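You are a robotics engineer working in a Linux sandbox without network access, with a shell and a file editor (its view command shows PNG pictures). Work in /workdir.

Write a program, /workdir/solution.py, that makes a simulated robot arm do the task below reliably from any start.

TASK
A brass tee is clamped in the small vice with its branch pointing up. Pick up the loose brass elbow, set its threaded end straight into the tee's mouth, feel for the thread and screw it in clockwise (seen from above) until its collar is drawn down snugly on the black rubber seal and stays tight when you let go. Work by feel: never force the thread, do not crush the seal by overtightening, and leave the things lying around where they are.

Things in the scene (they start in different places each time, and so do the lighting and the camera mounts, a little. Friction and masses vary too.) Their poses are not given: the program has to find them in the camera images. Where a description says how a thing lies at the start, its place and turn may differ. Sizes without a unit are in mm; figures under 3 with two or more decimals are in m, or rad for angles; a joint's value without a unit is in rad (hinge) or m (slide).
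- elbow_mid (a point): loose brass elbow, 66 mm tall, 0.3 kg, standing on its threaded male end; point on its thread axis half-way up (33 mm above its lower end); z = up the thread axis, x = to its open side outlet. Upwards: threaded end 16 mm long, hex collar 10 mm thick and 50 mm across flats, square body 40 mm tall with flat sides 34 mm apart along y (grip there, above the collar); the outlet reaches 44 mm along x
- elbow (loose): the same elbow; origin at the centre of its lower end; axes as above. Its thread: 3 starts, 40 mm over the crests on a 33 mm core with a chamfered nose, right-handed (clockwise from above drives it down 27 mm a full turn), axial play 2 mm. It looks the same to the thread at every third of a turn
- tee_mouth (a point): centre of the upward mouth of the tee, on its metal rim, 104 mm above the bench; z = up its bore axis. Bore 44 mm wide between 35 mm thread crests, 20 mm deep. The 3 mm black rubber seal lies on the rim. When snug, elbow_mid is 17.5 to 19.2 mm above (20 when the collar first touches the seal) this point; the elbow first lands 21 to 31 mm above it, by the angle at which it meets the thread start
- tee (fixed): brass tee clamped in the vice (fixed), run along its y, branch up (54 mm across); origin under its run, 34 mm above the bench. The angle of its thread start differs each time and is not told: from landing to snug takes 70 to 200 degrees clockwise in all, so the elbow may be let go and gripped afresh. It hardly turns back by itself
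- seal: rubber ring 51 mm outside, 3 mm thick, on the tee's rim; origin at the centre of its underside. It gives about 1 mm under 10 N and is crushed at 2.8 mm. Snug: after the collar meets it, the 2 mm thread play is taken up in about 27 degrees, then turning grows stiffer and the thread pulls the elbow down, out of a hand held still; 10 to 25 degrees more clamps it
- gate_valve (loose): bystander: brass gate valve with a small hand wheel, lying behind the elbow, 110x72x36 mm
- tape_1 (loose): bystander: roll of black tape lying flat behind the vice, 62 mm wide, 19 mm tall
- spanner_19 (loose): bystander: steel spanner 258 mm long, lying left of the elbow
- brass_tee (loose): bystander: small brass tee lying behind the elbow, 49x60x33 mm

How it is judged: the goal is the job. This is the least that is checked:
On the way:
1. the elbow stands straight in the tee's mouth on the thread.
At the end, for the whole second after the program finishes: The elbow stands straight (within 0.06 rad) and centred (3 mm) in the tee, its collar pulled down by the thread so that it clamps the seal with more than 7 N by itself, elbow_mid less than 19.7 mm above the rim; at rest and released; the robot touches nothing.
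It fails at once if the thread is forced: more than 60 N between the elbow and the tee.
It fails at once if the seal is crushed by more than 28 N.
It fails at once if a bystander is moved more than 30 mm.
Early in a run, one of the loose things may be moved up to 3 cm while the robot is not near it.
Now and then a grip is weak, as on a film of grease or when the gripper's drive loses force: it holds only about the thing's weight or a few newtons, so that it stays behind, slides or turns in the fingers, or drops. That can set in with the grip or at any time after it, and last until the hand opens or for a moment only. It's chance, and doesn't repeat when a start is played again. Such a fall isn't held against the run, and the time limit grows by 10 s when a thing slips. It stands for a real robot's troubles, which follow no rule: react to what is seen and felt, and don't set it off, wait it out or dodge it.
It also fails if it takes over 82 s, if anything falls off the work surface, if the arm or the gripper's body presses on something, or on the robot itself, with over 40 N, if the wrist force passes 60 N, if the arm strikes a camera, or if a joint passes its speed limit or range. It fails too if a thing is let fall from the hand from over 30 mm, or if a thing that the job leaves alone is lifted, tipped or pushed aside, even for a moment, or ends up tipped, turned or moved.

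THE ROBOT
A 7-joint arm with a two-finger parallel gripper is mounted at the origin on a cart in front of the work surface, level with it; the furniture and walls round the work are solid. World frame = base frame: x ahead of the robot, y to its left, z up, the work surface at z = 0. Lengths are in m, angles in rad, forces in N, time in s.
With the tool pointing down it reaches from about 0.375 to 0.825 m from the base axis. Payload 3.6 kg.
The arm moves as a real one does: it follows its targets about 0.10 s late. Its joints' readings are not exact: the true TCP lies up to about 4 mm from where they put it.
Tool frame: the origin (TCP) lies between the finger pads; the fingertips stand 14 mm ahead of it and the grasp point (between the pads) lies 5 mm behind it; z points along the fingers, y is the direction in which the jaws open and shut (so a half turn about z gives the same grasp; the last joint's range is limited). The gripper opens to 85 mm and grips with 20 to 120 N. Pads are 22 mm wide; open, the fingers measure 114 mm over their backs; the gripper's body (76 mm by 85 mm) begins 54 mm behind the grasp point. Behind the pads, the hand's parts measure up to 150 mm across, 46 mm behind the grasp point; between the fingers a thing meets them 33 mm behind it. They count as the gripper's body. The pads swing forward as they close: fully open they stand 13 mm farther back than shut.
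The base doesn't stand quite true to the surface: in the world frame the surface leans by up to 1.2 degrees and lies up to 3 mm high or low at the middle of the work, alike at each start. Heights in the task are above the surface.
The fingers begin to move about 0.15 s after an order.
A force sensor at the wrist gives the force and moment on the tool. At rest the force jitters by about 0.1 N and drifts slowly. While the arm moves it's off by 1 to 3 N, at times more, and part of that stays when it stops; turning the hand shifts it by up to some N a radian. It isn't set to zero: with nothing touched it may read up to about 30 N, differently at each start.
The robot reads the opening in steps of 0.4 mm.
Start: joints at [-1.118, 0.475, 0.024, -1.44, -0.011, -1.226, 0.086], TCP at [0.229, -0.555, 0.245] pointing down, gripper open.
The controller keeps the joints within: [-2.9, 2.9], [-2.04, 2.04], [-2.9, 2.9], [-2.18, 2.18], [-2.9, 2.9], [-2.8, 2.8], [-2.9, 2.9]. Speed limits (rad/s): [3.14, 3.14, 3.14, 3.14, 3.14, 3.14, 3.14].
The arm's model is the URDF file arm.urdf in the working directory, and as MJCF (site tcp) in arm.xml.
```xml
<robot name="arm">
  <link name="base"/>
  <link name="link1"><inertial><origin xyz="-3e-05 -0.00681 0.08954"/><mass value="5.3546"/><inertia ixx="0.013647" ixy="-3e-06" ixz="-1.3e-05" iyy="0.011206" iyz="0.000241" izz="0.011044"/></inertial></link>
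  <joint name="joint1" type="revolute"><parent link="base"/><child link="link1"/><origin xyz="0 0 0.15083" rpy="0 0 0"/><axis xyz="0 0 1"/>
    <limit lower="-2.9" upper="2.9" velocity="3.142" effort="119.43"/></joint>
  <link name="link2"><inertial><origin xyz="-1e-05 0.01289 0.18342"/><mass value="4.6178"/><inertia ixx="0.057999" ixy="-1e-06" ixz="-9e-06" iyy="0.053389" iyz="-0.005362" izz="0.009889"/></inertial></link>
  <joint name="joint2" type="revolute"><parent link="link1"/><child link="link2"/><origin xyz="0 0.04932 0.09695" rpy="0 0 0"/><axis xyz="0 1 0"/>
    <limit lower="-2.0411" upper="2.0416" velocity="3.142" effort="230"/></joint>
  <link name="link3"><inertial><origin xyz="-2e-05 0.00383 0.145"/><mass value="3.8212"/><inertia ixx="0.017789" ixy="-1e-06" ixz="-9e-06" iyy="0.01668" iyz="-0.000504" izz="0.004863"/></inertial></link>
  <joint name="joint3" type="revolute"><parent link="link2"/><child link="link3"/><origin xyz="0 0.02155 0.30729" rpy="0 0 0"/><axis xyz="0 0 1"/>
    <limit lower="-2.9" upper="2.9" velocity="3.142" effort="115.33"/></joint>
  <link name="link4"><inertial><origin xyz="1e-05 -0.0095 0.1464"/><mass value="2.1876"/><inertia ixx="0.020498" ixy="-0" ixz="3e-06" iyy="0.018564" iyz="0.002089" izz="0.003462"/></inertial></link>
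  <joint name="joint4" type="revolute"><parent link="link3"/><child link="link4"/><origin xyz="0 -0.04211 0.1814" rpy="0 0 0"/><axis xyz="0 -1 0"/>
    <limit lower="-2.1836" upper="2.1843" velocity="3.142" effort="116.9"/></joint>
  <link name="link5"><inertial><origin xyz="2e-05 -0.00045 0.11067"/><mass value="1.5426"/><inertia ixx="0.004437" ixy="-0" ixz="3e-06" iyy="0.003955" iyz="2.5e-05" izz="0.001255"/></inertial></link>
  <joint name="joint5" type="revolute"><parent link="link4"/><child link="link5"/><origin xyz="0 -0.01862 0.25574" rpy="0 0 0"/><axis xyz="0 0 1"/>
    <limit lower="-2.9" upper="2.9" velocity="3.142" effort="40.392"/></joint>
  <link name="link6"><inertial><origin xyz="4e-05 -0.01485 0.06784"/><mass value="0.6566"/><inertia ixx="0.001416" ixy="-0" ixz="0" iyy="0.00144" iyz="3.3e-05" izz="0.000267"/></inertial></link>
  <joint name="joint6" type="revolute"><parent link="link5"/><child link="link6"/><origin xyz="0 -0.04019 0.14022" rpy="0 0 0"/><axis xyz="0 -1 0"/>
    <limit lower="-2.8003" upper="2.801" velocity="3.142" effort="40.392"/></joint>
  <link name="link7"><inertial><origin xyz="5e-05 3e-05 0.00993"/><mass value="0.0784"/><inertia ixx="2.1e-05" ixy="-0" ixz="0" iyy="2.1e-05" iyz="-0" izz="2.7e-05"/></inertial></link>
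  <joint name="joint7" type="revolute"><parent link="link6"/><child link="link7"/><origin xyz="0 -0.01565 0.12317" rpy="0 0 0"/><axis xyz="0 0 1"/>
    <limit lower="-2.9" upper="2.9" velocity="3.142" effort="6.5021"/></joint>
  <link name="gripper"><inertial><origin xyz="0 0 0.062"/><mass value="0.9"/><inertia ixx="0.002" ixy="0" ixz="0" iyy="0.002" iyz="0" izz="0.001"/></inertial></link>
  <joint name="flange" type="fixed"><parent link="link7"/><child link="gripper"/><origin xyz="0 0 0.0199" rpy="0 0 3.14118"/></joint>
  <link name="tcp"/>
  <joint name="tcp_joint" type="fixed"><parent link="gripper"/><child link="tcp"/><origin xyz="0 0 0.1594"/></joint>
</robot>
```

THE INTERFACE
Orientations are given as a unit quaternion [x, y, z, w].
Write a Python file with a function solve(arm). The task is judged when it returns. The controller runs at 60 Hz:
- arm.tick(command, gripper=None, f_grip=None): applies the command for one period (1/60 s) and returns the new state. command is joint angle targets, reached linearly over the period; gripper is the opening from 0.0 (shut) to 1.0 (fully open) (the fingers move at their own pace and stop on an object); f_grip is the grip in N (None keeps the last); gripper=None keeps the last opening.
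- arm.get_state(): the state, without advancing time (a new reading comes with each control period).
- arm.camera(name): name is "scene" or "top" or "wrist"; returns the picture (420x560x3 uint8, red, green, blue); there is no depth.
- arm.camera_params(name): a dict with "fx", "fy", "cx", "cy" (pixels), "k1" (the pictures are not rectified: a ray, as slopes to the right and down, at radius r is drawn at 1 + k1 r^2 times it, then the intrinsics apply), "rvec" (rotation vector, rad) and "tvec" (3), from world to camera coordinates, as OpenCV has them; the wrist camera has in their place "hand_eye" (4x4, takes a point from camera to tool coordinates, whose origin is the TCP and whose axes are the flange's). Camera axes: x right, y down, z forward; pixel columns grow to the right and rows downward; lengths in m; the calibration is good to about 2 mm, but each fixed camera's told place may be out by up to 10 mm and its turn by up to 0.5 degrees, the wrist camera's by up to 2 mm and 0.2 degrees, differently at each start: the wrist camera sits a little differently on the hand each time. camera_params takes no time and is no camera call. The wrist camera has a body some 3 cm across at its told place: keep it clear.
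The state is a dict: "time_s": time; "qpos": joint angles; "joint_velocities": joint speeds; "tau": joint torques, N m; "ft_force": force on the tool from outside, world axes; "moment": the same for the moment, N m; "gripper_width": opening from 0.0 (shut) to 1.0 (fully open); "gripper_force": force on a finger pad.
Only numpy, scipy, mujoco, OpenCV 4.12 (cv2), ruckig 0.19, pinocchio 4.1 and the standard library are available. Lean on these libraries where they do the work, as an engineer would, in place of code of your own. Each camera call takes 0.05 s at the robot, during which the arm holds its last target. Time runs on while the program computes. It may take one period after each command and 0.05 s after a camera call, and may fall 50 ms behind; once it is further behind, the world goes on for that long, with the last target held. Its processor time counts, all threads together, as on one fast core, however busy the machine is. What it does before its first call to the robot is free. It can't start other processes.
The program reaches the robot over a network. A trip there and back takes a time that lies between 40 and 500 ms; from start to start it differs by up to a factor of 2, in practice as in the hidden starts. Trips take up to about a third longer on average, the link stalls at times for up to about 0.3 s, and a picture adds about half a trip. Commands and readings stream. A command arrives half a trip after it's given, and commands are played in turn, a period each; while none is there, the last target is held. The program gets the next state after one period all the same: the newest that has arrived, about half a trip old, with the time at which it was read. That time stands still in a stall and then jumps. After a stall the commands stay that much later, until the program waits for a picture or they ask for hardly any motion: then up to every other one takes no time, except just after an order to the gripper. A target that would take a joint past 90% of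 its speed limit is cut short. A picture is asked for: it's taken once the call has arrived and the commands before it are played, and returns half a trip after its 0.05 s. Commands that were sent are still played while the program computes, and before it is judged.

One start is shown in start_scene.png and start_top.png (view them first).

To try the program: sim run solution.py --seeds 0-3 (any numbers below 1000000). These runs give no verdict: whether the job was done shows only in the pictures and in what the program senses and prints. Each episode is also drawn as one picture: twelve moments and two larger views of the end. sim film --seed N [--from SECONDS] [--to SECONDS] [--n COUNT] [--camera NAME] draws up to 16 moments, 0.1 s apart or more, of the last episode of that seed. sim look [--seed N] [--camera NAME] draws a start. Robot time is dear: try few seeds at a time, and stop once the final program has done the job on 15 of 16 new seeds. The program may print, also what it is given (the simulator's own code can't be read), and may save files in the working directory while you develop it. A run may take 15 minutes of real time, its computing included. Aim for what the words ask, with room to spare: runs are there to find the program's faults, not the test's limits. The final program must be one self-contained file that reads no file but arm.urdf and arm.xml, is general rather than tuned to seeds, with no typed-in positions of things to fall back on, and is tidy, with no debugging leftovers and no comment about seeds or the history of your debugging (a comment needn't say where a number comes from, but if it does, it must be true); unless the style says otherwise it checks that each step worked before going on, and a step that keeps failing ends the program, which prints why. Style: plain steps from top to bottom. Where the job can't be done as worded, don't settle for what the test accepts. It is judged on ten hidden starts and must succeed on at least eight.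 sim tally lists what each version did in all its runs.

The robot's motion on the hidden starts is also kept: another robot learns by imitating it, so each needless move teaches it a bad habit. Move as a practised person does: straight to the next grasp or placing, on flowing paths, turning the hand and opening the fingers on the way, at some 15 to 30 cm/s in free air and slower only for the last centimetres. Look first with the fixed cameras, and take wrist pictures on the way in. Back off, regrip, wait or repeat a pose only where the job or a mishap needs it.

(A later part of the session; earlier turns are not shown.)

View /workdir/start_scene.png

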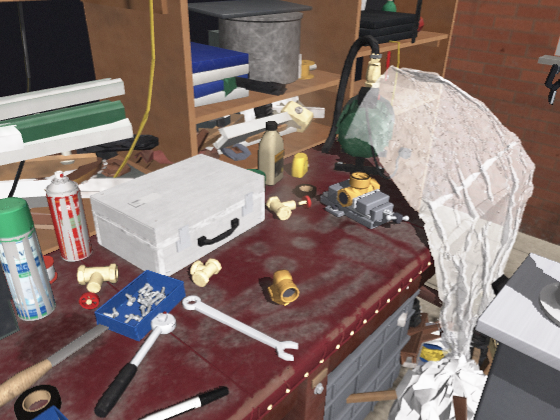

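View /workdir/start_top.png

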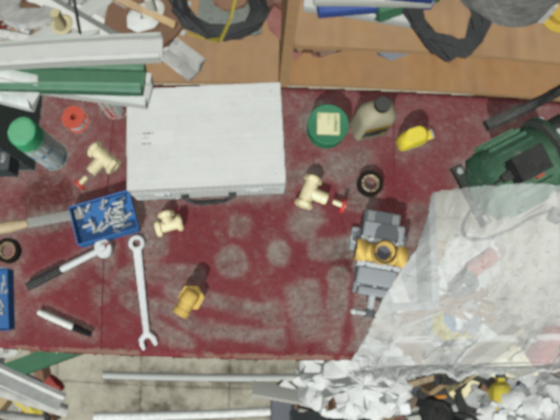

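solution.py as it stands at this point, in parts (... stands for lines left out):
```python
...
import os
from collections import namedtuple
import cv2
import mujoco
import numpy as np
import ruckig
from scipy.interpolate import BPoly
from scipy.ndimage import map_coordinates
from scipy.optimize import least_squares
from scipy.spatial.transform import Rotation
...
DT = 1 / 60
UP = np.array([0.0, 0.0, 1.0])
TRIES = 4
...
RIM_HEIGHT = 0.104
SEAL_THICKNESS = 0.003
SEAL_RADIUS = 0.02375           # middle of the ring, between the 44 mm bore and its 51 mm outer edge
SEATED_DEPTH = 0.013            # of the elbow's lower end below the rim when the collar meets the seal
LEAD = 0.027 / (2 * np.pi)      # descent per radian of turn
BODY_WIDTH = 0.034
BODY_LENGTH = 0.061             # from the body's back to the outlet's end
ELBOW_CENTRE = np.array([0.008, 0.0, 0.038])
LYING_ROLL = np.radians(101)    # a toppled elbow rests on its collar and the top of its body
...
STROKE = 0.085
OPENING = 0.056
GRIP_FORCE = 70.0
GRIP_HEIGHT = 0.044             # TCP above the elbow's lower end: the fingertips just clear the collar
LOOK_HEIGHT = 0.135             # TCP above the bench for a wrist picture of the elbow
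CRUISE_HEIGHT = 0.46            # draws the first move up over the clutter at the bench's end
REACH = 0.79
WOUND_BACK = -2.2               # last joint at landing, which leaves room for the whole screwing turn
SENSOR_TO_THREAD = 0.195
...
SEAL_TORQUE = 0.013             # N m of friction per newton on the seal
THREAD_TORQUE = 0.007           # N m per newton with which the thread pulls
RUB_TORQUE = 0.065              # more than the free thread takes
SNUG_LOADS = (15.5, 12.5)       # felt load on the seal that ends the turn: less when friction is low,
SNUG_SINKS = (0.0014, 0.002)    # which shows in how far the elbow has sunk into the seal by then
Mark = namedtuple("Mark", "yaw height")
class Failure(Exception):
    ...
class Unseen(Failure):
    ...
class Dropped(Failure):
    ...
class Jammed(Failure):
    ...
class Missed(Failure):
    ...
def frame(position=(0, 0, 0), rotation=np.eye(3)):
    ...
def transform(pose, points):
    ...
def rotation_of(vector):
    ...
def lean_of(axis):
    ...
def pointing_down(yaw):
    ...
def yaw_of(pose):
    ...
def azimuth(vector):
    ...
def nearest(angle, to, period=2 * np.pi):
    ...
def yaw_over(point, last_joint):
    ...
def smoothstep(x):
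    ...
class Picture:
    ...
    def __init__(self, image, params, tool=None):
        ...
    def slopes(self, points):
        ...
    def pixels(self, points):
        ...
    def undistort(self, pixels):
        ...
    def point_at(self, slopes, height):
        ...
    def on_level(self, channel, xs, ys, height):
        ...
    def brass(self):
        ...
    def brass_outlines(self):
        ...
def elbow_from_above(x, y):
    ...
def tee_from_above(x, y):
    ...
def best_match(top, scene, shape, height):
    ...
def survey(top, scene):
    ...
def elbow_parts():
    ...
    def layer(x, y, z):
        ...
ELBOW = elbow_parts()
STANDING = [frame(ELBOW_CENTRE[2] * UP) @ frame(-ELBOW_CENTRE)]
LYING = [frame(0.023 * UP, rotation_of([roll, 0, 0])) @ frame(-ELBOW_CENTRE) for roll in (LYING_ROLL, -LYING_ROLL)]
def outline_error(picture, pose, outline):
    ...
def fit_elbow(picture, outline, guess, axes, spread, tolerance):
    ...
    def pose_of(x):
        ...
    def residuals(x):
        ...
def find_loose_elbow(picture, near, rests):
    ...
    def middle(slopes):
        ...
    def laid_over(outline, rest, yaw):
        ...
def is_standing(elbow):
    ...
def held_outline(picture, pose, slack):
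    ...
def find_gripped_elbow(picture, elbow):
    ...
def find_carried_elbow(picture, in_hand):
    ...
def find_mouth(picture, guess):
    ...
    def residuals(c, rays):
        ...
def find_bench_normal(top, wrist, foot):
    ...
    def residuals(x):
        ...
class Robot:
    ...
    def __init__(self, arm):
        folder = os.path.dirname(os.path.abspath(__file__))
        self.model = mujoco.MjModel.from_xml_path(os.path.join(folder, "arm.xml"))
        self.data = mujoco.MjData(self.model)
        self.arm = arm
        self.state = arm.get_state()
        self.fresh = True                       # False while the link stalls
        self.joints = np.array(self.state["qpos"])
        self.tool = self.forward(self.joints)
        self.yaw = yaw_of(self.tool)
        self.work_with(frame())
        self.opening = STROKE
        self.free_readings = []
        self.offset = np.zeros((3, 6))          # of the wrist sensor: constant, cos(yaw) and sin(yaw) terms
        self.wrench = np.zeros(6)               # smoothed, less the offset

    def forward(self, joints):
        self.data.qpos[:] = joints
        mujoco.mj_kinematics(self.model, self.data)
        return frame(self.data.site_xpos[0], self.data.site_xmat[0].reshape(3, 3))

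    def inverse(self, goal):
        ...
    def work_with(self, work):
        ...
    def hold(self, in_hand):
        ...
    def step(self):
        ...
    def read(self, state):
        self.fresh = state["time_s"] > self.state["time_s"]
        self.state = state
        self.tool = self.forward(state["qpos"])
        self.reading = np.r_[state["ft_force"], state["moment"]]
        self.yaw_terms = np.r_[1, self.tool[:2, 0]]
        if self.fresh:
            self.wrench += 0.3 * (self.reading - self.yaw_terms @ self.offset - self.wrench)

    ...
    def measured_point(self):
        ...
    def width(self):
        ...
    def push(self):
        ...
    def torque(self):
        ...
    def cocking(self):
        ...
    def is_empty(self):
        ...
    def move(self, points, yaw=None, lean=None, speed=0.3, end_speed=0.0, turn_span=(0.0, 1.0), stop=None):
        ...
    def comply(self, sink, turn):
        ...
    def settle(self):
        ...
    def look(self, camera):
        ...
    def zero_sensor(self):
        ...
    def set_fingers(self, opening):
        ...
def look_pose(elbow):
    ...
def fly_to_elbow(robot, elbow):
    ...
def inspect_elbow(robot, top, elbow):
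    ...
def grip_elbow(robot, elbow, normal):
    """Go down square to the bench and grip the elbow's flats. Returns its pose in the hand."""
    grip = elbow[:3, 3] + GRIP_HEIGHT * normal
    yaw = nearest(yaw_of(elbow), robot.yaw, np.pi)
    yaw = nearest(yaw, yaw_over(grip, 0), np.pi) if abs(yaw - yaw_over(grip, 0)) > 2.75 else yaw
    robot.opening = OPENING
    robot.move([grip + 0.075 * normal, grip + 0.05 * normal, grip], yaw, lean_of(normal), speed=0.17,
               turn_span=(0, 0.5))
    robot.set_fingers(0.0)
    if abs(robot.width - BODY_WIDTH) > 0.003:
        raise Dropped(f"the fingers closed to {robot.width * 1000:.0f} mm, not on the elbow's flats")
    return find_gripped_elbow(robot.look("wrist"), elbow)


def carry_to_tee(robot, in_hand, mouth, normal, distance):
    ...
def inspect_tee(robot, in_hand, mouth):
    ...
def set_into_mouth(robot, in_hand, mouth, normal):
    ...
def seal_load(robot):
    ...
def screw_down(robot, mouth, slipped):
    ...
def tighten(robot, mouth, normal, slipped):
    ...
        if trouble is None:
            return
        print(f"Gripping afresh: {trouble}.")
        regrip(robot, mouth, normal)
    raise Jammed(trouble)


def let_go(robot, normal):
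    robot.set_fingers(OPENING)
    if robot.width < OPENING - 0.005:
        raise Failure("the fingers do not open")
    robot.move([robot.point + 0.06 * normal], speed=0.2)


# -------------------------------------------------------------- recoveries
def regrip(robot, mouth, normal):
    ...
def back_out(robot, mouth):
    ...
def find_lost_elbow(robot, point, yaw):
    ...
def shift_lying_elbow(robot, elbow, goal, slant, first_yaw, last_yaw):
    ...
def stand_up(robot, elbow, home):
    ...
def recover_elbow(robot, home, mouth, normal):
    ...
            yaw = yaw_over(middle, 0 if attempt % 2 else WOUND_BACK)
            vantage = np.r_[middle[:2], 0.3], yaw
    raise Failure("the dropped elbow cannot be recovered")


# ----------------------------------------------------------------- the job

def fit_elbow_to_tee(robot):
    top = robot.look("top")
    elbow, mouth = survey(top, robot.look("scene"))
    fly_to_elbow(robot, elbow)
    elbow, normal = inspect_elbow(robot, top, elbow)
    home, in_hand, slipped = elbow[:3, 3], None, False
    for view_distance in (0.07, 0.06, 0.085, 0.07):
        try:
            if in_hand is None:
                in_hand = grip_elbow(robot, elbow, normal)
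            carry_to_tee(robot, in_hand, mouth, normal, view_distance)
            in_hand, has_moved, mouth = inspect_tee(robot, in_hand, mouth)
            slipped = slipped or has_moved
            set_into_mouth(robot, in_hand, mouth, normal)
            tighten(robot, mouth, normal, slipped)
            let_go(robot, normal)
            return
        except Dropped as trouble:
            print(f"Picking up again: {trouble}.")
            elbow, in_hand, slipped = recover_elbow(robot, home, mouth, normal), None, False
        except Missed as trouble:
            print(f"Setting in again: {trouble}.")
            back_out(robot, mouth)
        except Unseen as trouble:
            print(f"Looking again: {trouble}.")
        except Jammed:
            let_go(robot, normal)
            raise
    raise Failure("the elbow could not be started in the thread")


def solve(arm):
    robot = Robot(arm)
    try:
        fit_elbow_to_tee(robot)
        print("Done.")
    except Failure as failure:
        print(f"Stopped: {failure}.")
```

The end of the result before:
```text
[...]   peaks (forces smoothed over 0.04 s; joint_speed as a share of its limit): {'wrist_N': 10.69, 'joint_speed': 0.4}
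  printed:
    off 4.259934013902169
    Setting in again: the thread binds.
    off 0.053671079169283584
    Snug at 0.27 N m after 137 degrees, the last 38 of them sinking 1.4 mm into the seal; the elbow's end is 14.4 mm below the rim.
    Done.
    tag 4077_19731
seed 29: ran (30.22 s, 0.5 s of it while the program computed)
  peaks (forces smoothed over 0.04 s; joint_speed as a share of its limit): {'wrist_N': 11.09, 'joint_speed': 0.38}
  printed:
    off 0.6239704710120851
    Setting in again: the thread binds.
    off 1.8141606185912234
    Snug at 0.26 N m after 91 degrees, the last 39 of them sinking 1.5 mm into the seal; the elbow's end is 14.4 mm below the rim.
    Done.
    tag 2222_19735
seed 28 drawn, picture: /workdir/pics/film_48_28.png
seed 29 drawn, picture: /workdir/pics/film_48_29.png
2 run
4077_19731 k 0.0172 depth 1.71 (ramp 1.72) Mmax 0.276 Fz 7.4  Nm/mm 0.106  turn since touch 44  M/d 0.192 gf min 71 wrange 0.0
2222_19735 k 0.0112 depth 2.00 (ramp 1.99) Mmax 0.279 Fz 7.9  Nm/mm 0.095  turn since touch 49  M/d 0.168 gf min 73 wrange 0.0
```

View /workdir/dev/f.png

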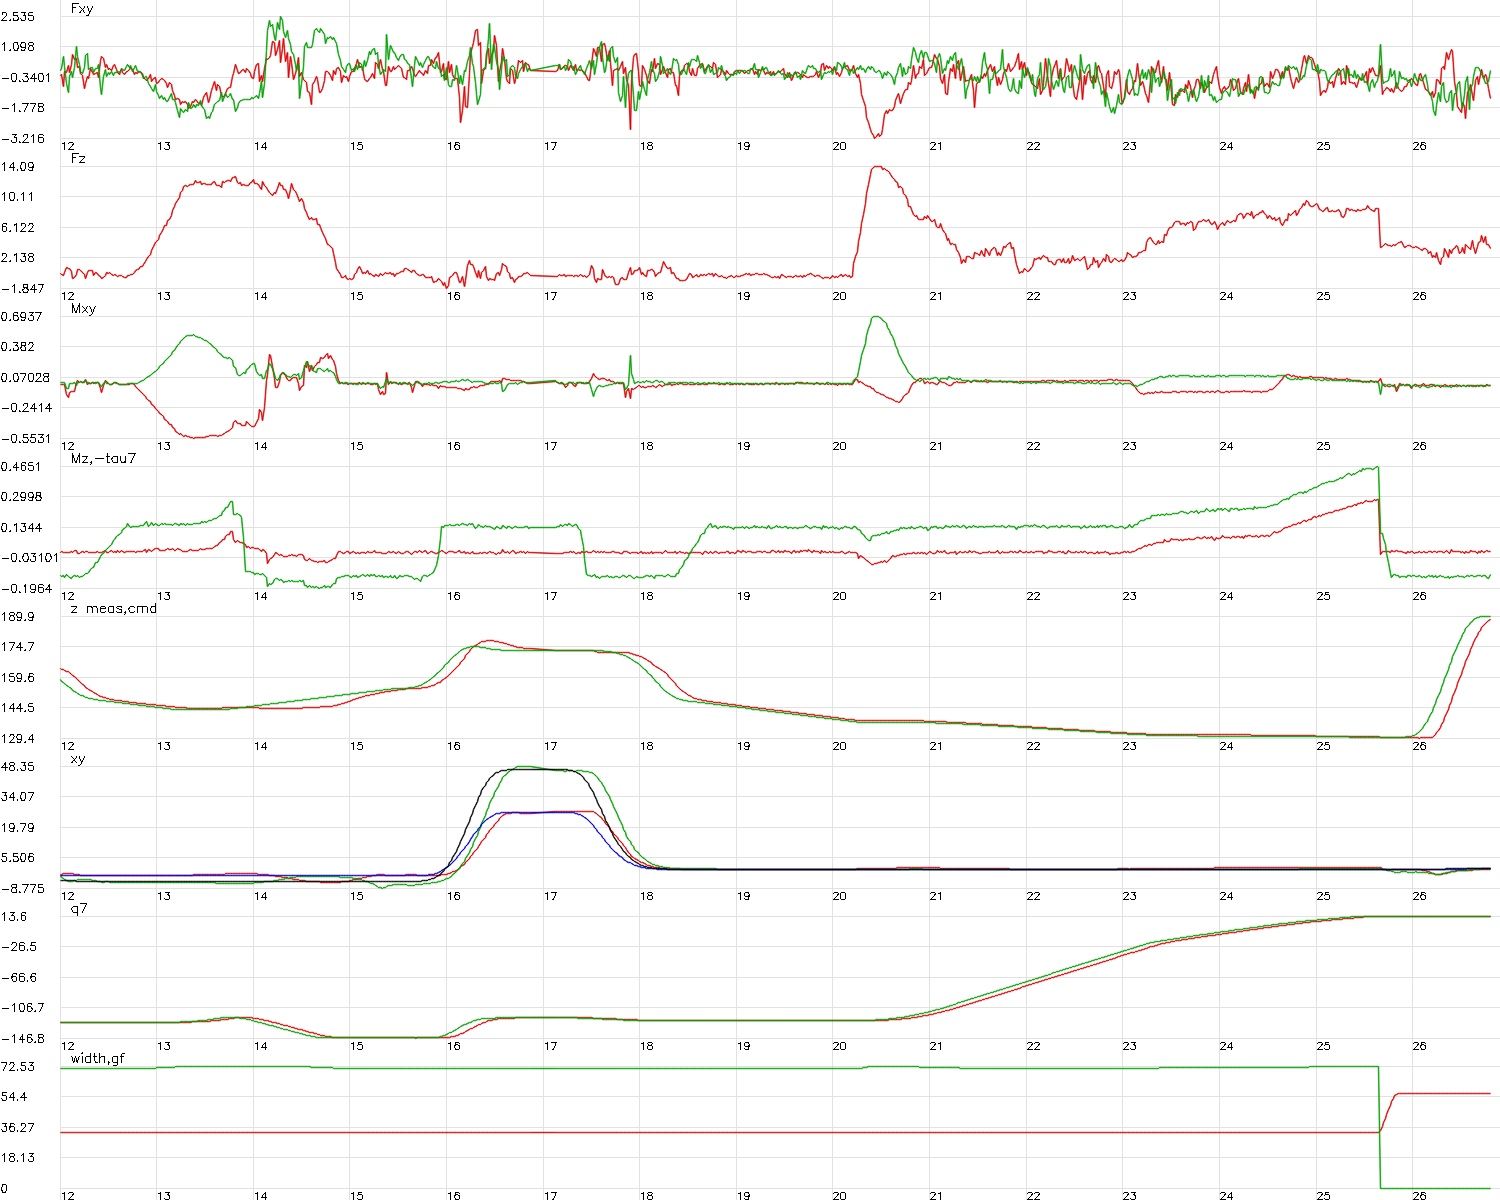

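```bash
cd /workdir; python - <<'E'
s=open("solution.py").read()
def rep(a,b):
    global s
    assert s.count(a)==1,a
    s=s.replace(a,b)
rep("import os\n","")
rep('''        folder = os.path.dirname(os.path.abspath(__file__))
        self.model = mujoco.MjModel.from_xml_path(os.path.join(folder, "arm.xml"))
''','''        self.model = mujoco.MjModel.from_xml_path("arm.xml")
''')
a=s.index("        self.state = arm.get_state()\n");b=s.index("    def forward")
s=s[:a]+'''        self.free_readings = []
        self.offset = np.zeros((3, 6))          # of the wrist sensor: constant, cos(yaw) and sin(yaw) terms
        self.wrench = np.zeros(6)               # smoothed, less the offset
        self.state = arm.get_state()
        self.read(self.state)
        self.joints, self.yaw, self.opening = np.array(self.state["qpos"]), yaw_of(self.tool), STROKE
        self.work_with(frame())

'''+s[b:]
rep('''self.fresh = state["time_s"] > self.state["time_s"]''','''self.fresh = state["time_s"] > self.state["time_s"]     # false while the link stalls''')
rep('''    yaw = nearest(yaw, yaw_over(grip, 0), np.pi) if abs(yaw - yaw_over(grip, 0)) > 2.75 else yaw
''','''    if abs(yaw - yaw_over(grip, 0)) > 2.75:     # beyond the last joint's range
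        yaw = nearest(yaw, yaw_over(grip, 0), np.pi)
''')
rep('''def let_go(robot, normal):
''','''def let_go(robot, normal):
    """Open the fingers and draw the hand up clear of the elbow."""
''')
rep('''def fit_elbow_to_tee(robot):
''','''def screw_elbow_into_tee(robot):
''')
rep("        fit_elbow_to_tee(robot)","        screw_elbow_into_tee(robot)")
open("solution.py","w").write(s)
E
awk 'length>120{print FILENAME": "FNR}' solution.py; sed -n '1,62p;/# -* steps/,$p' solution.py; sim run solution.py --seeds 100-107
```

```text
"""Pick up the brass elbow and screw it into the tee until it clamps the seal.

The fixed cameras give rough places. Wrist pictures give the elbow's pose, the bench's lean and the
tee's mouth. The screwing goes by feel and ends on the moment that the clamped seal sets against the turn.
Units are m, rad, N and s.
"""
from collections import namedtuple

import cv2
import mujoco
import numpy as np
import ruckig
from scipy.interpolate import BPoly
from scipy.ndimage import map_coordinates
from scipy.optimize import least_squares
from scipy.spatial.transform import Rotation

cv2.setNumThreads(1)

DT = 1 / 60
UP = np.array([0.0, 0.0, 1.0])
TRIES = 4

# The parts.
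RIM_HEIGHT = 0.104
SEAL_THICKNESS = 0.003
SEAL_RADIUS = 0.02375           # middle of the ring, between the 44 mm bore and its 51 mm outer edge
SEATED_DEPTH = 0.013            # of the elbow's lower end below the rim when the collar meets the seal
LEAD = 0.027 / (2 * np.pi)      # descent per radian of turn
BODY_WIDTH = 0.034
BODY_LENGTH = 0.061             # from the body's back to the outlet's end
ELBOW_CENTRE = np.array([0.008, 0.0, 0.038])
LYING_ROLL = np.radians(101)    # a toppled elbow rests on its collar and the top of its body

# The hand and its path.
STROKE = 0.085
OPENING = 0.056
GRIP_FORCE = 70.0
GRIP_HEIGHT = 0.044             # TCP above the elbow's lower end: the fingertips just clear the collar
LOOK_HEIGHT = 0.135             # TCP above the bench for a wrist picture of the elbow
CRUISE_HEIGHT = 0.46            # draws the first move up over the clutter at the bench's end
REACH = 0.79
WOUND_BACK = -2.2               # last joint at landing, which leaves room for the whole screwing turn
SENSOR_TO_THREAD = 0.195

# Screwing.
SEAL_TORQUE = 0.013             # N m of friction per newton on the seal
THREAD_TORQUE = 0.007           # N m per newton with which the thread pulls
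RUB_TORQUE = 0.065              # more than the free thread takes
SNUG_LOADS = (15.5, 12.5)       # felt load on the seal that ends the turn: less when friction is low,
SNUG_SINKS = (0.0014, 0.002)    # which shows in how far the elbow has sunk into the seal by then

Mark = namedtuple("Mark", "yaw height")


class Failure(Exception):
    """A step did not work."""


class Unseen(Failure):
    """A picture does not show what was looked for."""

# ------------------------------------------------------------------- steps

def look_pose(elbow):
    """Place and yaw from which to picture a standing elbow: above it, facing its flats, with little wrist turn."""
    yaw = nearest(yaw_of(elbow), yaw_over(elbow[:3, 3], WOUND_BACK / 2), np.pi)
    return np.r_[elbow[:2, 3], LOOK_HEIGHT] - 0.01 * pointing_down(yaw)[:, 0], yaw


def fly_to_elbow(robot, elbow):
    """Swing round the base and over the bench's end to just above the elbow."""
    start, (end, yaw) = robot.point[:2], look_pose(elbow)
    middle = (start + end[:2]) / np.linalg.norm(start + end[:2]) * np.linalg.norm(start)
    guides = [start + 0.1 * (middle - start), middle, end[:2] + 0.25 * (middle - end[:2])]
    robot.move([*(np.r_[guide, CRUISE_HEIGHT] for guide in guides), end], yaw, np.zeros(3))


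def inspect_elbow(robot, top, elbow):
    """Exact pose of the elbow and the bench's normal; a poor picture is taken again from higher up."""
    for attempt in range(TRIES):
        robot.settle()
        picture = robot.look("wrist")
        try:
            elbow = find_loose_elbow(picture, elbow[:3, 3], STANDING)
            return elbow, find_bench_normal(top, picture, elbow[:3, 3])
        except Unseen as trouble:
            print(f"Looking again: {trouble}.")
            robot.move([robot.point + 0.035 * UP - 0.015 * robot.tool[:3, 0]])
    raise Failure("the elbow and the bench round it cannot be made out")


def grip_elbow(robot, elbow, normal):
    """Go down square to the bench and grip the elbow's flats. Returns its pose in the hand."""
    grip = elbow[:3, 3] + GRIP_HEIGHT * normal
    yaw = nearest(yaw_of(elbow), robot.yaw, np.pi)
    if abs(yaw - yaw_over(grip, 0)) > 2.75:     # beyond the last joint's range
        yaw = nearest(yaw, yaw_over(grip, 0), np.pi)
    robot.opening = OPENING
    robot.move([grip + 0.075 * normal, grip + 0.05 * normal, grip], yaw, lean_of(normal), speed=0.17,
               turn_span=(0, 0.5))
    robot.set_fingers(0.0)
    if abs(robot.width - BODY_WIDTH) > 0.003:
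        raise Dropped(f"the fingers closed to {robot.width * 1000:.0f} mm, not on the elbow's flats")
    return find_gripped_elbow(robot.look("wrist"), elbow)


def carry_to_tee(robot, in_hand, mouth, normal, distance):
    """Lift the elbow to just beside the mouth, where the wrist camera sees both, with the wrist wound back."""
    robot.hold(in_hand)
    yaw = yaw_over(mouth, WOUND_BACK)
    side = pointing_down(yaw)[:, 1]
    view = mouth + distance * side * np.sign(side[1]) + 0.028 * UP
    corner = np.r_[robot.point[:2], view[2] + 0.01]
    robot.move([corner - 0.02 * UP, corner + 0.25 * (view - corner), view], yaw, lean_of(normal),
               turn_span=(0.15, 1), stop=robot.is_empty)
    robot.settle()
    if robot.is_empty():
        raise Dropped("the elbow slid out of the fingers")


def inspect_tee(robot, in_hand, mouth):
    """From one picture: the elbow's pose in the hand, whether it has slipped, and the mouth's exact place."""
    picture = robot.look("wrist")
    in_hand, slipped = find_carried_elbow(picture, in_hand)
    # The pads centre the elbow, so its sideways offset in the picture is the camera's own error.
    return in_hand, slipped, find_mouth(picture, mouth) - in_hand[1, 3] * picture.tool[:3, 1]


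def set_into_mouth(robot, in_hand, mouth, normal):
    """Bring the elbow over the mouth and lower it until it lands on the thread."""
    robot.hold(in_hand)
    robot.zero_sensor()
    entry = mouth + SEAL_THICKNESS * normal
    corner = entry + 0.025 * normal
    robot.move([corner, corner, entry], lean=lean_of(normal), speed=0.2, end_speed=0.006, turn_span=(0, 0.6),
               stop=robot.is_empty)
    # Above the rim it takes a firmer touch: an elbow that has slid down in a weak grip is pushed back up.
    while robot.push < (4 if robot.measured_point[2] < mouth[2] else 8) and not robot.is_empty():
        if (mouth - robot.point)[2] > SEATED_DEPTH + 0.012:
            raise Missed("the elbow does not land on anything")
        robot.comply(0.006, 0)
    if robot.is_empty():
        raise Dropped("the elbow slid out of the fingers")
    if (mouth - robot.measured_point)[2] < -0.0015:
        raise Missed("the elbow has landed on the rim")


def seal_load(robot):
    """Load on the seal, from the moment against the turn; what the hand pushes, the thread need not pull."""
    return (robot.torque + THREAD_TORQUE * min(robot.push, 6)) / (SEAL_TORQUE + THREAD_TORQUE)


def screw_down(robot, mouth, slipped):
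    """Turn clockwise, riding lightly on the thread, until the seal is clamped.

    Returns None when it is, or else the reason for gripping afresh.
    """
    rate, cocking = 0.0, np.zeros(2)
    start = now = last_free = last_sunk = Mark(robot.yaw, robot.measured_point[2])
    while seal_load(robot) < np.interp(last_free.height - now.height, SNUG_SINKS, SNUG_LOADS):
        now = Mark(robot.yaw, robot.measured_point[2])
        cocking += 0.1 * (robot.cocking - cocking)
        rubbing = robot.torque > RUB_TORQUE
        if abs(robot.width - BODY_WIDTH) > 0.002 or (rubbing and robot.state["gripper_force"] < GRIP_FORCE / 2):
            return "the grip has gone weak"
        if (rubbing and mouth[2] - now.height < SEATED_DEPTH - 0.005) or np.linalg.norm(robot.wrench[:3]) > 35:
            raise Missed("the thread binds")
        if rubbing and (slipped or np.linalg.norm(cocking) > 0.6):
            return "the elbow sits askew in the fingers"
        if robot.torque < 0.03:
            last_free = now
        if now.height < last_sunk.height - 0.0015:
            last_sunk = now
        if last_sunk.yaw - now.yaw > 1.6:
            raise Missed("the elbow turns without sinking")
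        if robot.joints[6] > 2.7:
            raise Jammed("the elbow turns without growing snug")
        rate += np.clip(np.interp(robot.torque, [0.02, 0.06, 0.18], [0.7, 0.35, 0.2]) - rate, -3 * DT, 0.8 * DT)
        # The hand never rises: the big joints stick when they reverse.
        robot.comply(np.clip((10 - robot.push) / 8, 0, 1.5) * LEAD * rate, rate)
    depth, sunk = mouth[2] - now.height, last_free.height - now.height
    print(f"Snug at {robot.torque:.2f} N m after {np.degrees(start.yaw - now.yaw):.0f} degrees, the last "
          f"{np.degrees(last_free.yaw - now.yaw):.0f} of them sinking {1000 * sunk:.1f} mm into the seal; "
          f"the elbow's end is {1000 * depth:.1f} mm below the rim.")
    return None


def tighten(robot, mouth, normal, slipped):
    """Screw the elbow snug, gripping afresh when the grip has let it slip."""
    for attempt in range(TRIES):
        trouble = screw_down(robot, mouth, slipped and attempt == 0)
        if trouble is None:
            return
        print(f"Gripping afresh: {trouble}.")
        regrip(robot, mouth, normal)
    raise Jammed(trouble)


def let_go(robot, normal):
    """Open the fingers and draw the hand up clear of the elbow."""
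    robot.set_fingers(OPENING)
    if robot.width < OPENING - 0.005:
        raise Failure("the fingers do not open")
    robot.move([robot.point + 0.06 * normal], speed=0.2)


# -------------------------------------------------------------- recoveries

def regrip(robot, mouth, normal):
    """Let the elbow settle square in the tee, and grip it afresh."""
    least_depth = SEATED_DEPTH - 0.002 if robot.torque > RUB_TORQUE else 0.002
    robot.settle()
    overrun = np.arcsin(np.clip((robot.width - BODY_WIDTH + 0.001) / 0.022, 0, 0.7))    # pads prised off the flats
    depth = np.clip((mouth - robot.measured_point)[2], least_depth, SEATED_DEPTH + 0.001)
    grip = np.r_[robot.point[:2], mouth[2] - depth] + GRIP_HEIGHT * normal
    robot.set_fingers(OPENING)
    robot.work_with(frame())
    robot.move([grip], robot.yaw + overrun, lean_of(normal), speed=0.1)
    robot.settle()
    robot.set_fingers(0.0)
    robot.work_with(frame(GRIP_HEIGHT * UP))
    if abs(robot.width - BODY_WIDTH) > 0.003:
        raise Jammed("the elbow in the tee cannot be gripped afresh")


def back_out(robot, mouth):
    """Raise the elbow clear of the mouth, unscrewing it for as long as the thread holds it."""
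    deadline, rate = robot.state["time_s"] + 15, 0.0
    while robot.measured_point[2] < mouth[2] + 0.008:
        if robot.state["time_s"] > deadline or robot.push < -35:
            raise Failure("the elbow is stuck in the tee's mouth")
        rate += np.clip((0.6 if robot.joints[6] > WOUND_BACK - 0.3 else 0.0) - rate, -3 * DT, 2 * DT)
        robot.comply(-0.006 * np.clip(1 + robot.push / 6, 0, 1), -rate)


def find_lost_elbow(robot, point, yaw):
    """Open the hand, go to a vantage point and return the pose of the elbow on the bench."""
    robot.work_with(frame())
    robot.opening = STROKE
    robot.move([np.r_[robot.point[:2], max(robot.point[2], point[2])], point], yaw, np.zeros(3), turn_span=(0.3, 1))
    robot.settle()
    return find_loose_elbow(robot.look("wrist"), point * (1, 1, 0), STANDING + LYING)


def shift_lying_elbow(robot, elbow, goal, slant, first_yaw, last_yaw):
    """Grip the elbow between its back and its outlet, with the hand slanted to its axis, and set it down at a goal.

    The hand's yaws at picking and at placing are those nearest to the given ones.
    """
    side = np.sign(elbow[2, 1])
    hold, axis = np.array([0.0135, 0.005 * side, 0.048]), np.array([0, side * np.sin(slant), np.cos(slant)])
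    stations = []
    for pose in (elbow, goal):
        back = pose[:3, :3] @ axis
        jaws = rotation_of(-lean_of(back)) @ pose[:3, 0]
        stations.append((transform(pose, hold), back, azimuth(jaws) + np.pi / 2))
    (pick, pick_back, pick_yaw), (place, place_back, place_yaw) = stations
    yaw = nearest(pick_yaw, first_yaw, np.pi)
    above = [np.r_[point[:2], LOOK_HEIGHT + 0.02] for point in (pick + 0.05 * pick_back, pick, place)]
    robot.move([above[0]], yaw, lean_of(pick_back))
    robot.move([pick + 0.07 * pick_back, pick + 0.04 * pick_back, pick], speed=0.15)
    robot.set_fingers(0.0)
    if abs(robot.width - BODY_LENGTH) > 0.006:
        raise Dropped("the fingers did not close on the toppled elbow")
    robot.move([above[1], above[1] + 0.05 * UP, above[2] + 0.05 * UP, above[2], place + 0.014 * UP],
               nearest(place_yaw + yaw - pick_yaw, last_yaw), lean_of(place_back), turn_span=(0.2, 0.8),
               stop=robot.is_empty)
    robot.settle()
    if robot.is_empty():
        raise Dropped("the toppled elbow slid out of the fingers")
    free = robot.push
    while robot.push < free + 4 and robot.point[2] > place[2] - 0.006:
        robot.point = robot.point - 0.01 * DT * robot.fresh * UP
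        robot.step()
    robot.set_fingers(STROKE)
    robot.move([place + 0.04 * place_back, place + 0.06 * place_back, above[2] + 0.05 * place_back * (1, 1, 0)],
               speed=0.2)


def stand_up(robot, elbow, home):
    """Stand a toppled elbow on its old place: lay it there with its top away from the tee, then swing it upright."""
    away, side = azimuth(home) + np.pi / 2, np.sign(elbow[2, 1])
    lying = frame(home, rotation_of((away + side * np.pi / 2) * UP)) @ LYING[0 if side > 0 else 1]
    standing = frame(home, rotation_of((away - side * np.pi / 2) * UP))
    shift_lying_elbow(robot, elbow, lying, LYING_ROLL, yaw_over(elbow[:3, 3], 0), yaw_over(home, 0))
    shift_lying_elbow(robot, lying, standing, np.radians(60), away, away - np.pi)
    return standing


def recover_elbow(robot, home, mouth, normal):
    """Find the elbow after the hand has lost it, stand it up if it has toppled, and return its pose."""
    robot.work_with(frame())
    vantage = np.r_[robot.point[:2], max(robot.point[2], LOOK_HEIGHT)], robot.yaw
    for attempt in range(TRIES + 2):
        try:
            elbow = find_lost_elbow(robot, *vantage)
            if not is_standing(elbow):
                vantage = look_pose(stand_up(robot, elbow, home))
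            elif np.linalg.norm((elbow[:3, 3] - robot.point)[:2]) > 0.04:
                vantage = look_pose(elbow)
            else:
                return elbow
        except (Unseen, Dropped) as trouble:
            print(f"Looking again: {trouble}.")
            middle = (home + mouth) / 2
            yaw = yaw_over(middle, 0 if attempt % 2 else WOUND_BACK)
            vantage = np.r_[middle[:2], 0.3], yaw
    raise Failure("the dropped elbow cannot be recovered")


# ----------------------------------------------------------------- the job

def screw_elbow_into_tee(robot):
    top = robot.look("top")
    elbow, mouth = survey(top, robot.look("scene"))
    fly_to_elbow(robot, elbow)
    elbow, normal = inspect_elbow(robot, top, elbow)
    home, in_hand, slipped = elbow[:3, 3], None, False
    for view_distance in (0.07, 0.06, 0.085, 0.07):
        try:
            if in_hand is None:
                in_hand = grip_elbow(robot, elbow, normal)
            carry_to_tee(robot, in_hand, mouth, normal, view_distance)
            in_hand, has_moved, mouth = inspect_tee(robot, in_hand, mouth)
            slipped = slipped or has_moved
            set_into_mouth(robot, in_hand, mouth, normal)
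            tighten(robot, mouth, normal, slipped)
            let_go(robot, normal)
            return
        except Dropped as trouble:
            print(f"Picking up again: {trouble}.")
            elbow, in_hand, slipped = recover_elbow(robot, home, mouth, normal), None, False
        except Missed as trouble:
            print(f"Setting in again: {trouble}.")
            back_out(robot, mouth)
        except Unseen as trouble:
            print(f"Looking again: {trouble}.")
        except Jammed:
            let_go(robot, normal)
            raise
    raise Failure("the elbow could not be started in the thread")


def solve(arm):
    robot = Robot(arm)
    try:
        screw_elbow_into_tee(robot)
        print("Done.")
    except Failure as failure:
        print(f"Stopped: {failure}.")
seed 100: ran (22.95 s, 0.59 s of it while the program computed)
  peaks (forces smoothed over 0.04 s; joint_speed as a share of its limit): {'wrist_N': 8.18, 'joint_speed': 0.37}
  printed:
    Snug at 0.27 N m after 178 degrees, the last 34 of them sinking 1.4 mm into the seal; the elbow's end is 14.0 mm below the rim.
    Done.
seed 101: ran (23.21 s, 0.53 s of it while the program computed)
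  peaks (forces smoothed over 0.04 s; joint_speed as a share of its limit): {'wrist_N': 9.84, 'joint_speed': 0.59}
  printed:
    Snug at 0.29 N m after 152 degrees, the last 37 of them sinking 1.4 mm into the seal; the elbow's end is 14.5 mm below the rim.
    Done.
seed 102: ran (23.12 s, 0.42 s of it while the program computed)
  peaks (forces smoothed over 0.04 s; joint_speed as a share of its limit): {'wrist_N': 10.75, 'joint_speed': 0.29}
  printed:
    Snug at 0.27 N m after 169 degrees, the last 36 of them sinking 1.3 mm into the seal; the elbow's end is 13.9 mm below the rim.
    Done.
seed 103: ran (23.26 s, 0.49 s of it while the program computed)
  peaks (forces smoothed over 0.04 s; joint_speed as a share of its limit): {'wrist_N': 8.54, 'joint_speed': 0.57}
  printed:
    Snug at 0.26 N m after 184 degrees, the last 37 of them sinking 1.5 mm into the seal; the elbow's end is 15.0 mm below the rim.
    Done.
seed 104: ran (22.38 s, 0.23 s of it while the program computed)
  peaks (forces smoothed over 0.04 s; joint_speed as a share of its limit): {'wrist_N': 9.56, 'joint_speed': 0.23}
  printed:
    Snug at 0.28 N m after 177 degrees, the last 33 of them sinking 1.2 mm into the seal; the elbow's end is 14.1 mm below the rim.
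    Done.
seed 105: ran (23.07 s, 0.28 s of it while the program computed)
  peaks (forces smoothed over 0.04 s; joint_speed as a share of its limit): {'wrist_N': 9.09, 'joint_speed': 0.29}
  printed:
    Snug at 0.26 N m after 118 degrees, the last 39 of them sinking 1.4 mm into the seal; the elbow's end is 14.9 mm below the rim.
    Done.
seed 106: ran (22.63 s, 0.31 s of it while the program computed)
  peaks (forces smoothed over 0.04 s; joint_speed as a share of its limit): {'wrist_N': 13.63, 'joint_speed': 0.58}
  printed:
    Snug at 0.27 N m after 134 degrees, the last 30 of them sinking 1.2 mm into the seal; the elbow's end is 14.6 mm below the rim.
    Done.
seed 107: ran (22.08 s, 0.35 s of it while the program computed)
  peaks (forces smoothed over 0.04 s; joint_speed as a share of its limit): {'wrist_N': 9.03, 'joint_speed': 0.25}
  printed:
    Snug at 0.27 N m after 123 degrees, the last 38 of them sinking 1.4 mm into the seal; the elbow's end is 14.5 mm below the rim.
    Done.
seed 100 drawn, picture: /workdir/pics/film_56_100.png
seed 101 drawn, picture: /workdir/pics/film_56_101.png
seed 102 drawn, picture: /workdir/pics/film_56_102.png
seed 103 drawn, picture: /workdir/pics/film_56_103.png
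seed 104 drawn, picture: /workdir/pics/film_56_104.png
seed 105 drawn, picture: /workdir/pics/film_56_105.png
seed 106 drawn, picture: /workdir/pics/film_56_106.png
seed 107 drawn, picture: /workdir/pics/film_56_107.png
8 run
```

```bash
cd /workdir && sim run solution.py --seeds 108-115 2>&1 | tail -120
```

```text
seed 108: ran (23.2 s, 0.53 s of it while the program computed)
  peaks (forces smoothed over 0.04 s; joint_speed as a share of its limit): {'wrist_N': 8.37, 'joint_speed': 0.29}
  printed:
    Snug at 0.28 N m after 176 degrees, the last 34 of them sinking 1.3 mm into the seal; the elbow's end is 14.3 mm below the rim.
    Done.
seed 109: ran (27.7 s, 0.47 s of it while the program computed)
  peaks (forces smoothed over 0.04 s; joint_speed as a share of its limit): {'wrist_N': 30.36, 'joint_speed': 0.29}
  printed:
    Gripping afresh: the elbow sits askew in the fingers.
    Snug at 0.27 N m after 45 degrees, the last 37 of them sinking 1.4 mm into the seal; the elbow's end is 15.3 mm below the rim.
    Done.
seed 110: ran (24.47 s, 0.42 s of it while the program computed)
  peaks (forces smoothed over 0.04 s; joint_speed as a share of its limit): {'wrist_N': 17.71, 'joint_speed': 0.26}
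  printed:
    Gripping afresh: the elbow sits askew in the fingers.
    Snug at 0.27 N m after 19 degrees, the last 18 of them sinking 0.9 mm into the seal; the elbow's end is 14.2 mm below the rim.
    Done.
seed 111: ran (25.92 s, 0.43 s of it while the program computed)
  peaks (forces smoothed over 0.04 s; joint_speed as a share of its limit): {'wrist_N': 8.37, 'joint_speed': 0.26}
  printed:
    Gripping afresh: the elbow sits askew in the fingers.
    Snug at 0.32 N m after 20 degrees, the last 19 of them sinking 0.1 mm into the seal; the elbow's end is 13.9 mm below the rim.
    Done.
seed 112: ran (22.37 s, 0.37 s of it while the program computed)
  peaks (forces smoothed over 0.04 s; joint_speed as a share of its limit): {'wrist_N': 11.18, 'joint_speed': 0.25}
  printed:
    Snug at 0.27 N m after 148 degrees, the last 35 of them sinking 1.3 mm into the seal; the elbow's end is 14.4 mm below the rim.
    Done.
seed 113: ran (23.3 s, 0.26 s of it while the program computed)
  peaks (forces smoothed over 0.04 s; joint_speed as a share of its limit): {'wrist_N': 6.68, 'joint_speed': 0.25}
  printed:
    Snug at 0.29 N m after 194 degrees, the last 32 of them sinking 1.2 mm into the seal; the elbow's end is 14.6 mm below the rim.
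    Done.
seed 114: ran (21.91 s, 0.43 s of it while the program computed)
  peaks (forces smoothed over 0.04 s; joint_speed as a share of its limit): {'wrist_N': 8.47, 'joint_speed': 0.59}
  printed:
    Snug at 0.28 N m after 164 degrees, the last 36 of them sinking 1.4 mm into the seal; the elbow's end is 13.9 mm below the rim.
    Done.
seed 115: ran (22.22 s, 0.4 s of it while the program computed)
  peaks (forces smoothed over 0.04 s; joint_speed as a share of its limit): {'wrist_N': 9.17, 'joint_speed': 0.24}
  printed:
    Snug at 0.27 N m after 133 degrees, the last 37 of them sinking 1.3 mm into the seal; the elbow's end is 14.6 mm below the rim.
    Done.
seed 108 drawn, picture: /workdir/pics/film_64_108.png
seed 109 drawn, picture: /workdir/pics/film_64_109.png
seed 110 drawn, picture: /workdir/pics/film_64_110.png
seed 111 drawn, picture: /workdir/pics/film_64_111.png
seed 112 drawn, picture: /workdir/pics/film_64_112.png
seed 113 drawn, picture: /workdir/pics/film_64_113.png
seed 114 drawn, picture: /workdir/pics/film_64_114.png
seed 115 drawn, picture: /workdir/pics/film_64_115.png
8 run
```

View /workdir/pics/film_64_109.png

View /workdir/pics/film_64_111.png

```bash
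cd /workdir && cat -n solution.py | sed -n 1,420p
```

```bash
cd /workdir && cat -n solution.py | sed -n 420,900p; cat dev/rec.py; cat dev/show.py; ls dev data | head -80
```

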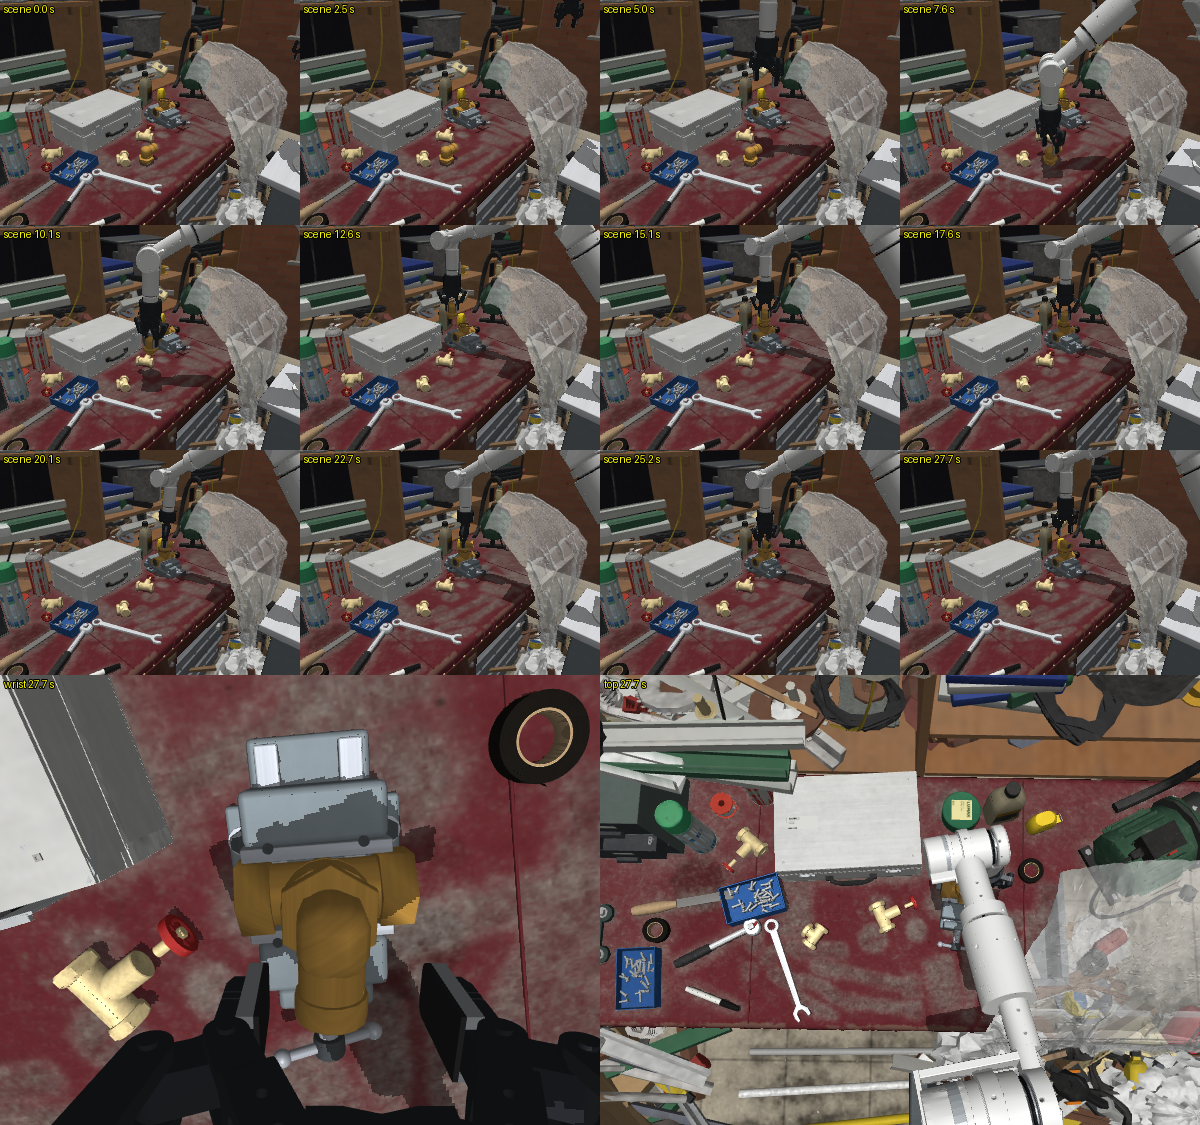

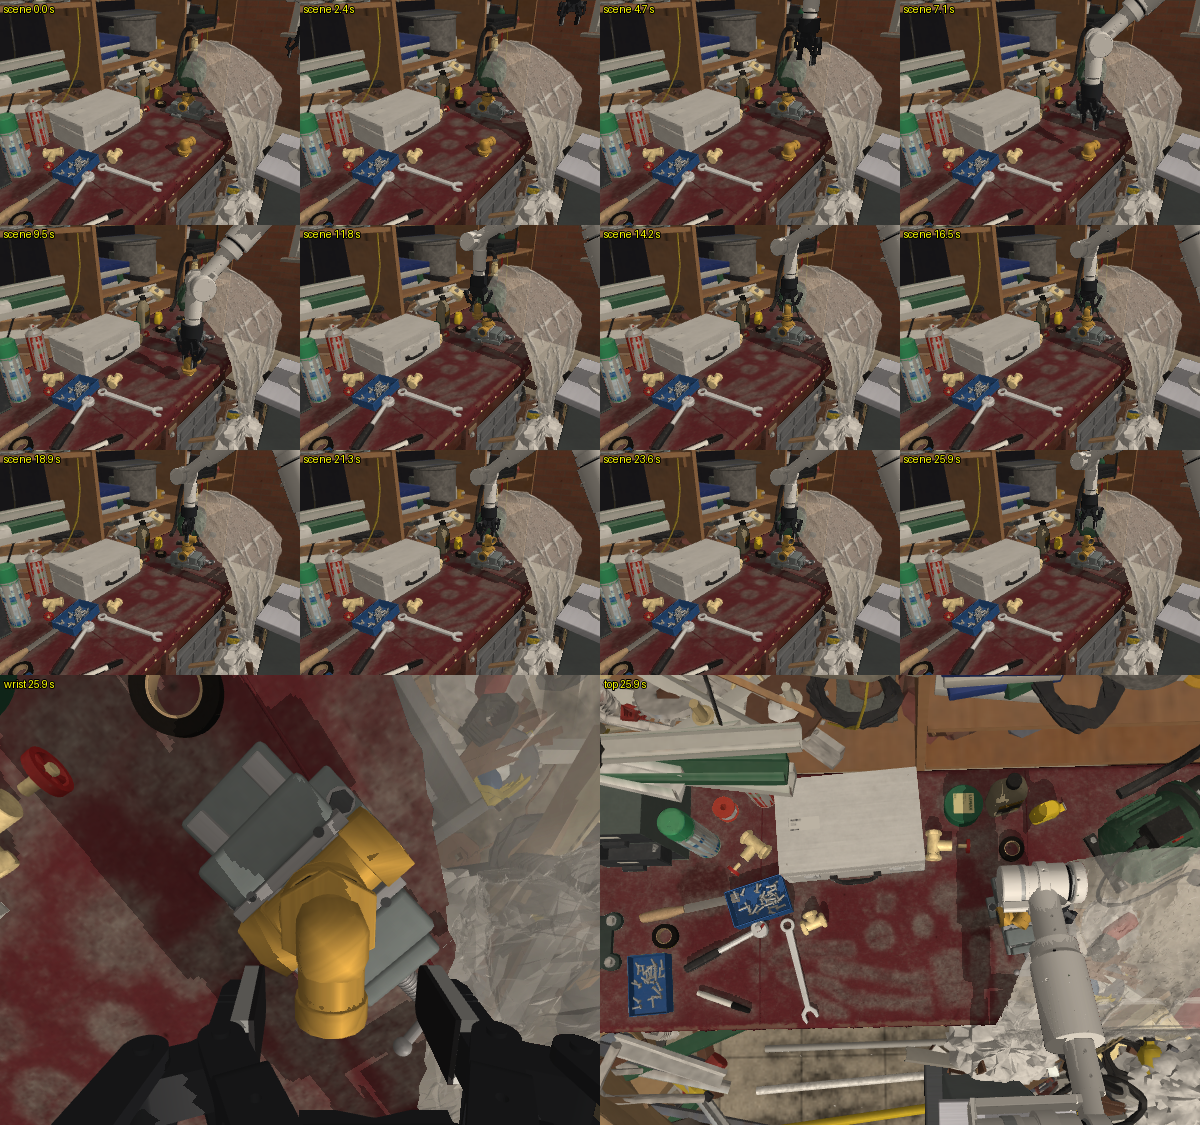

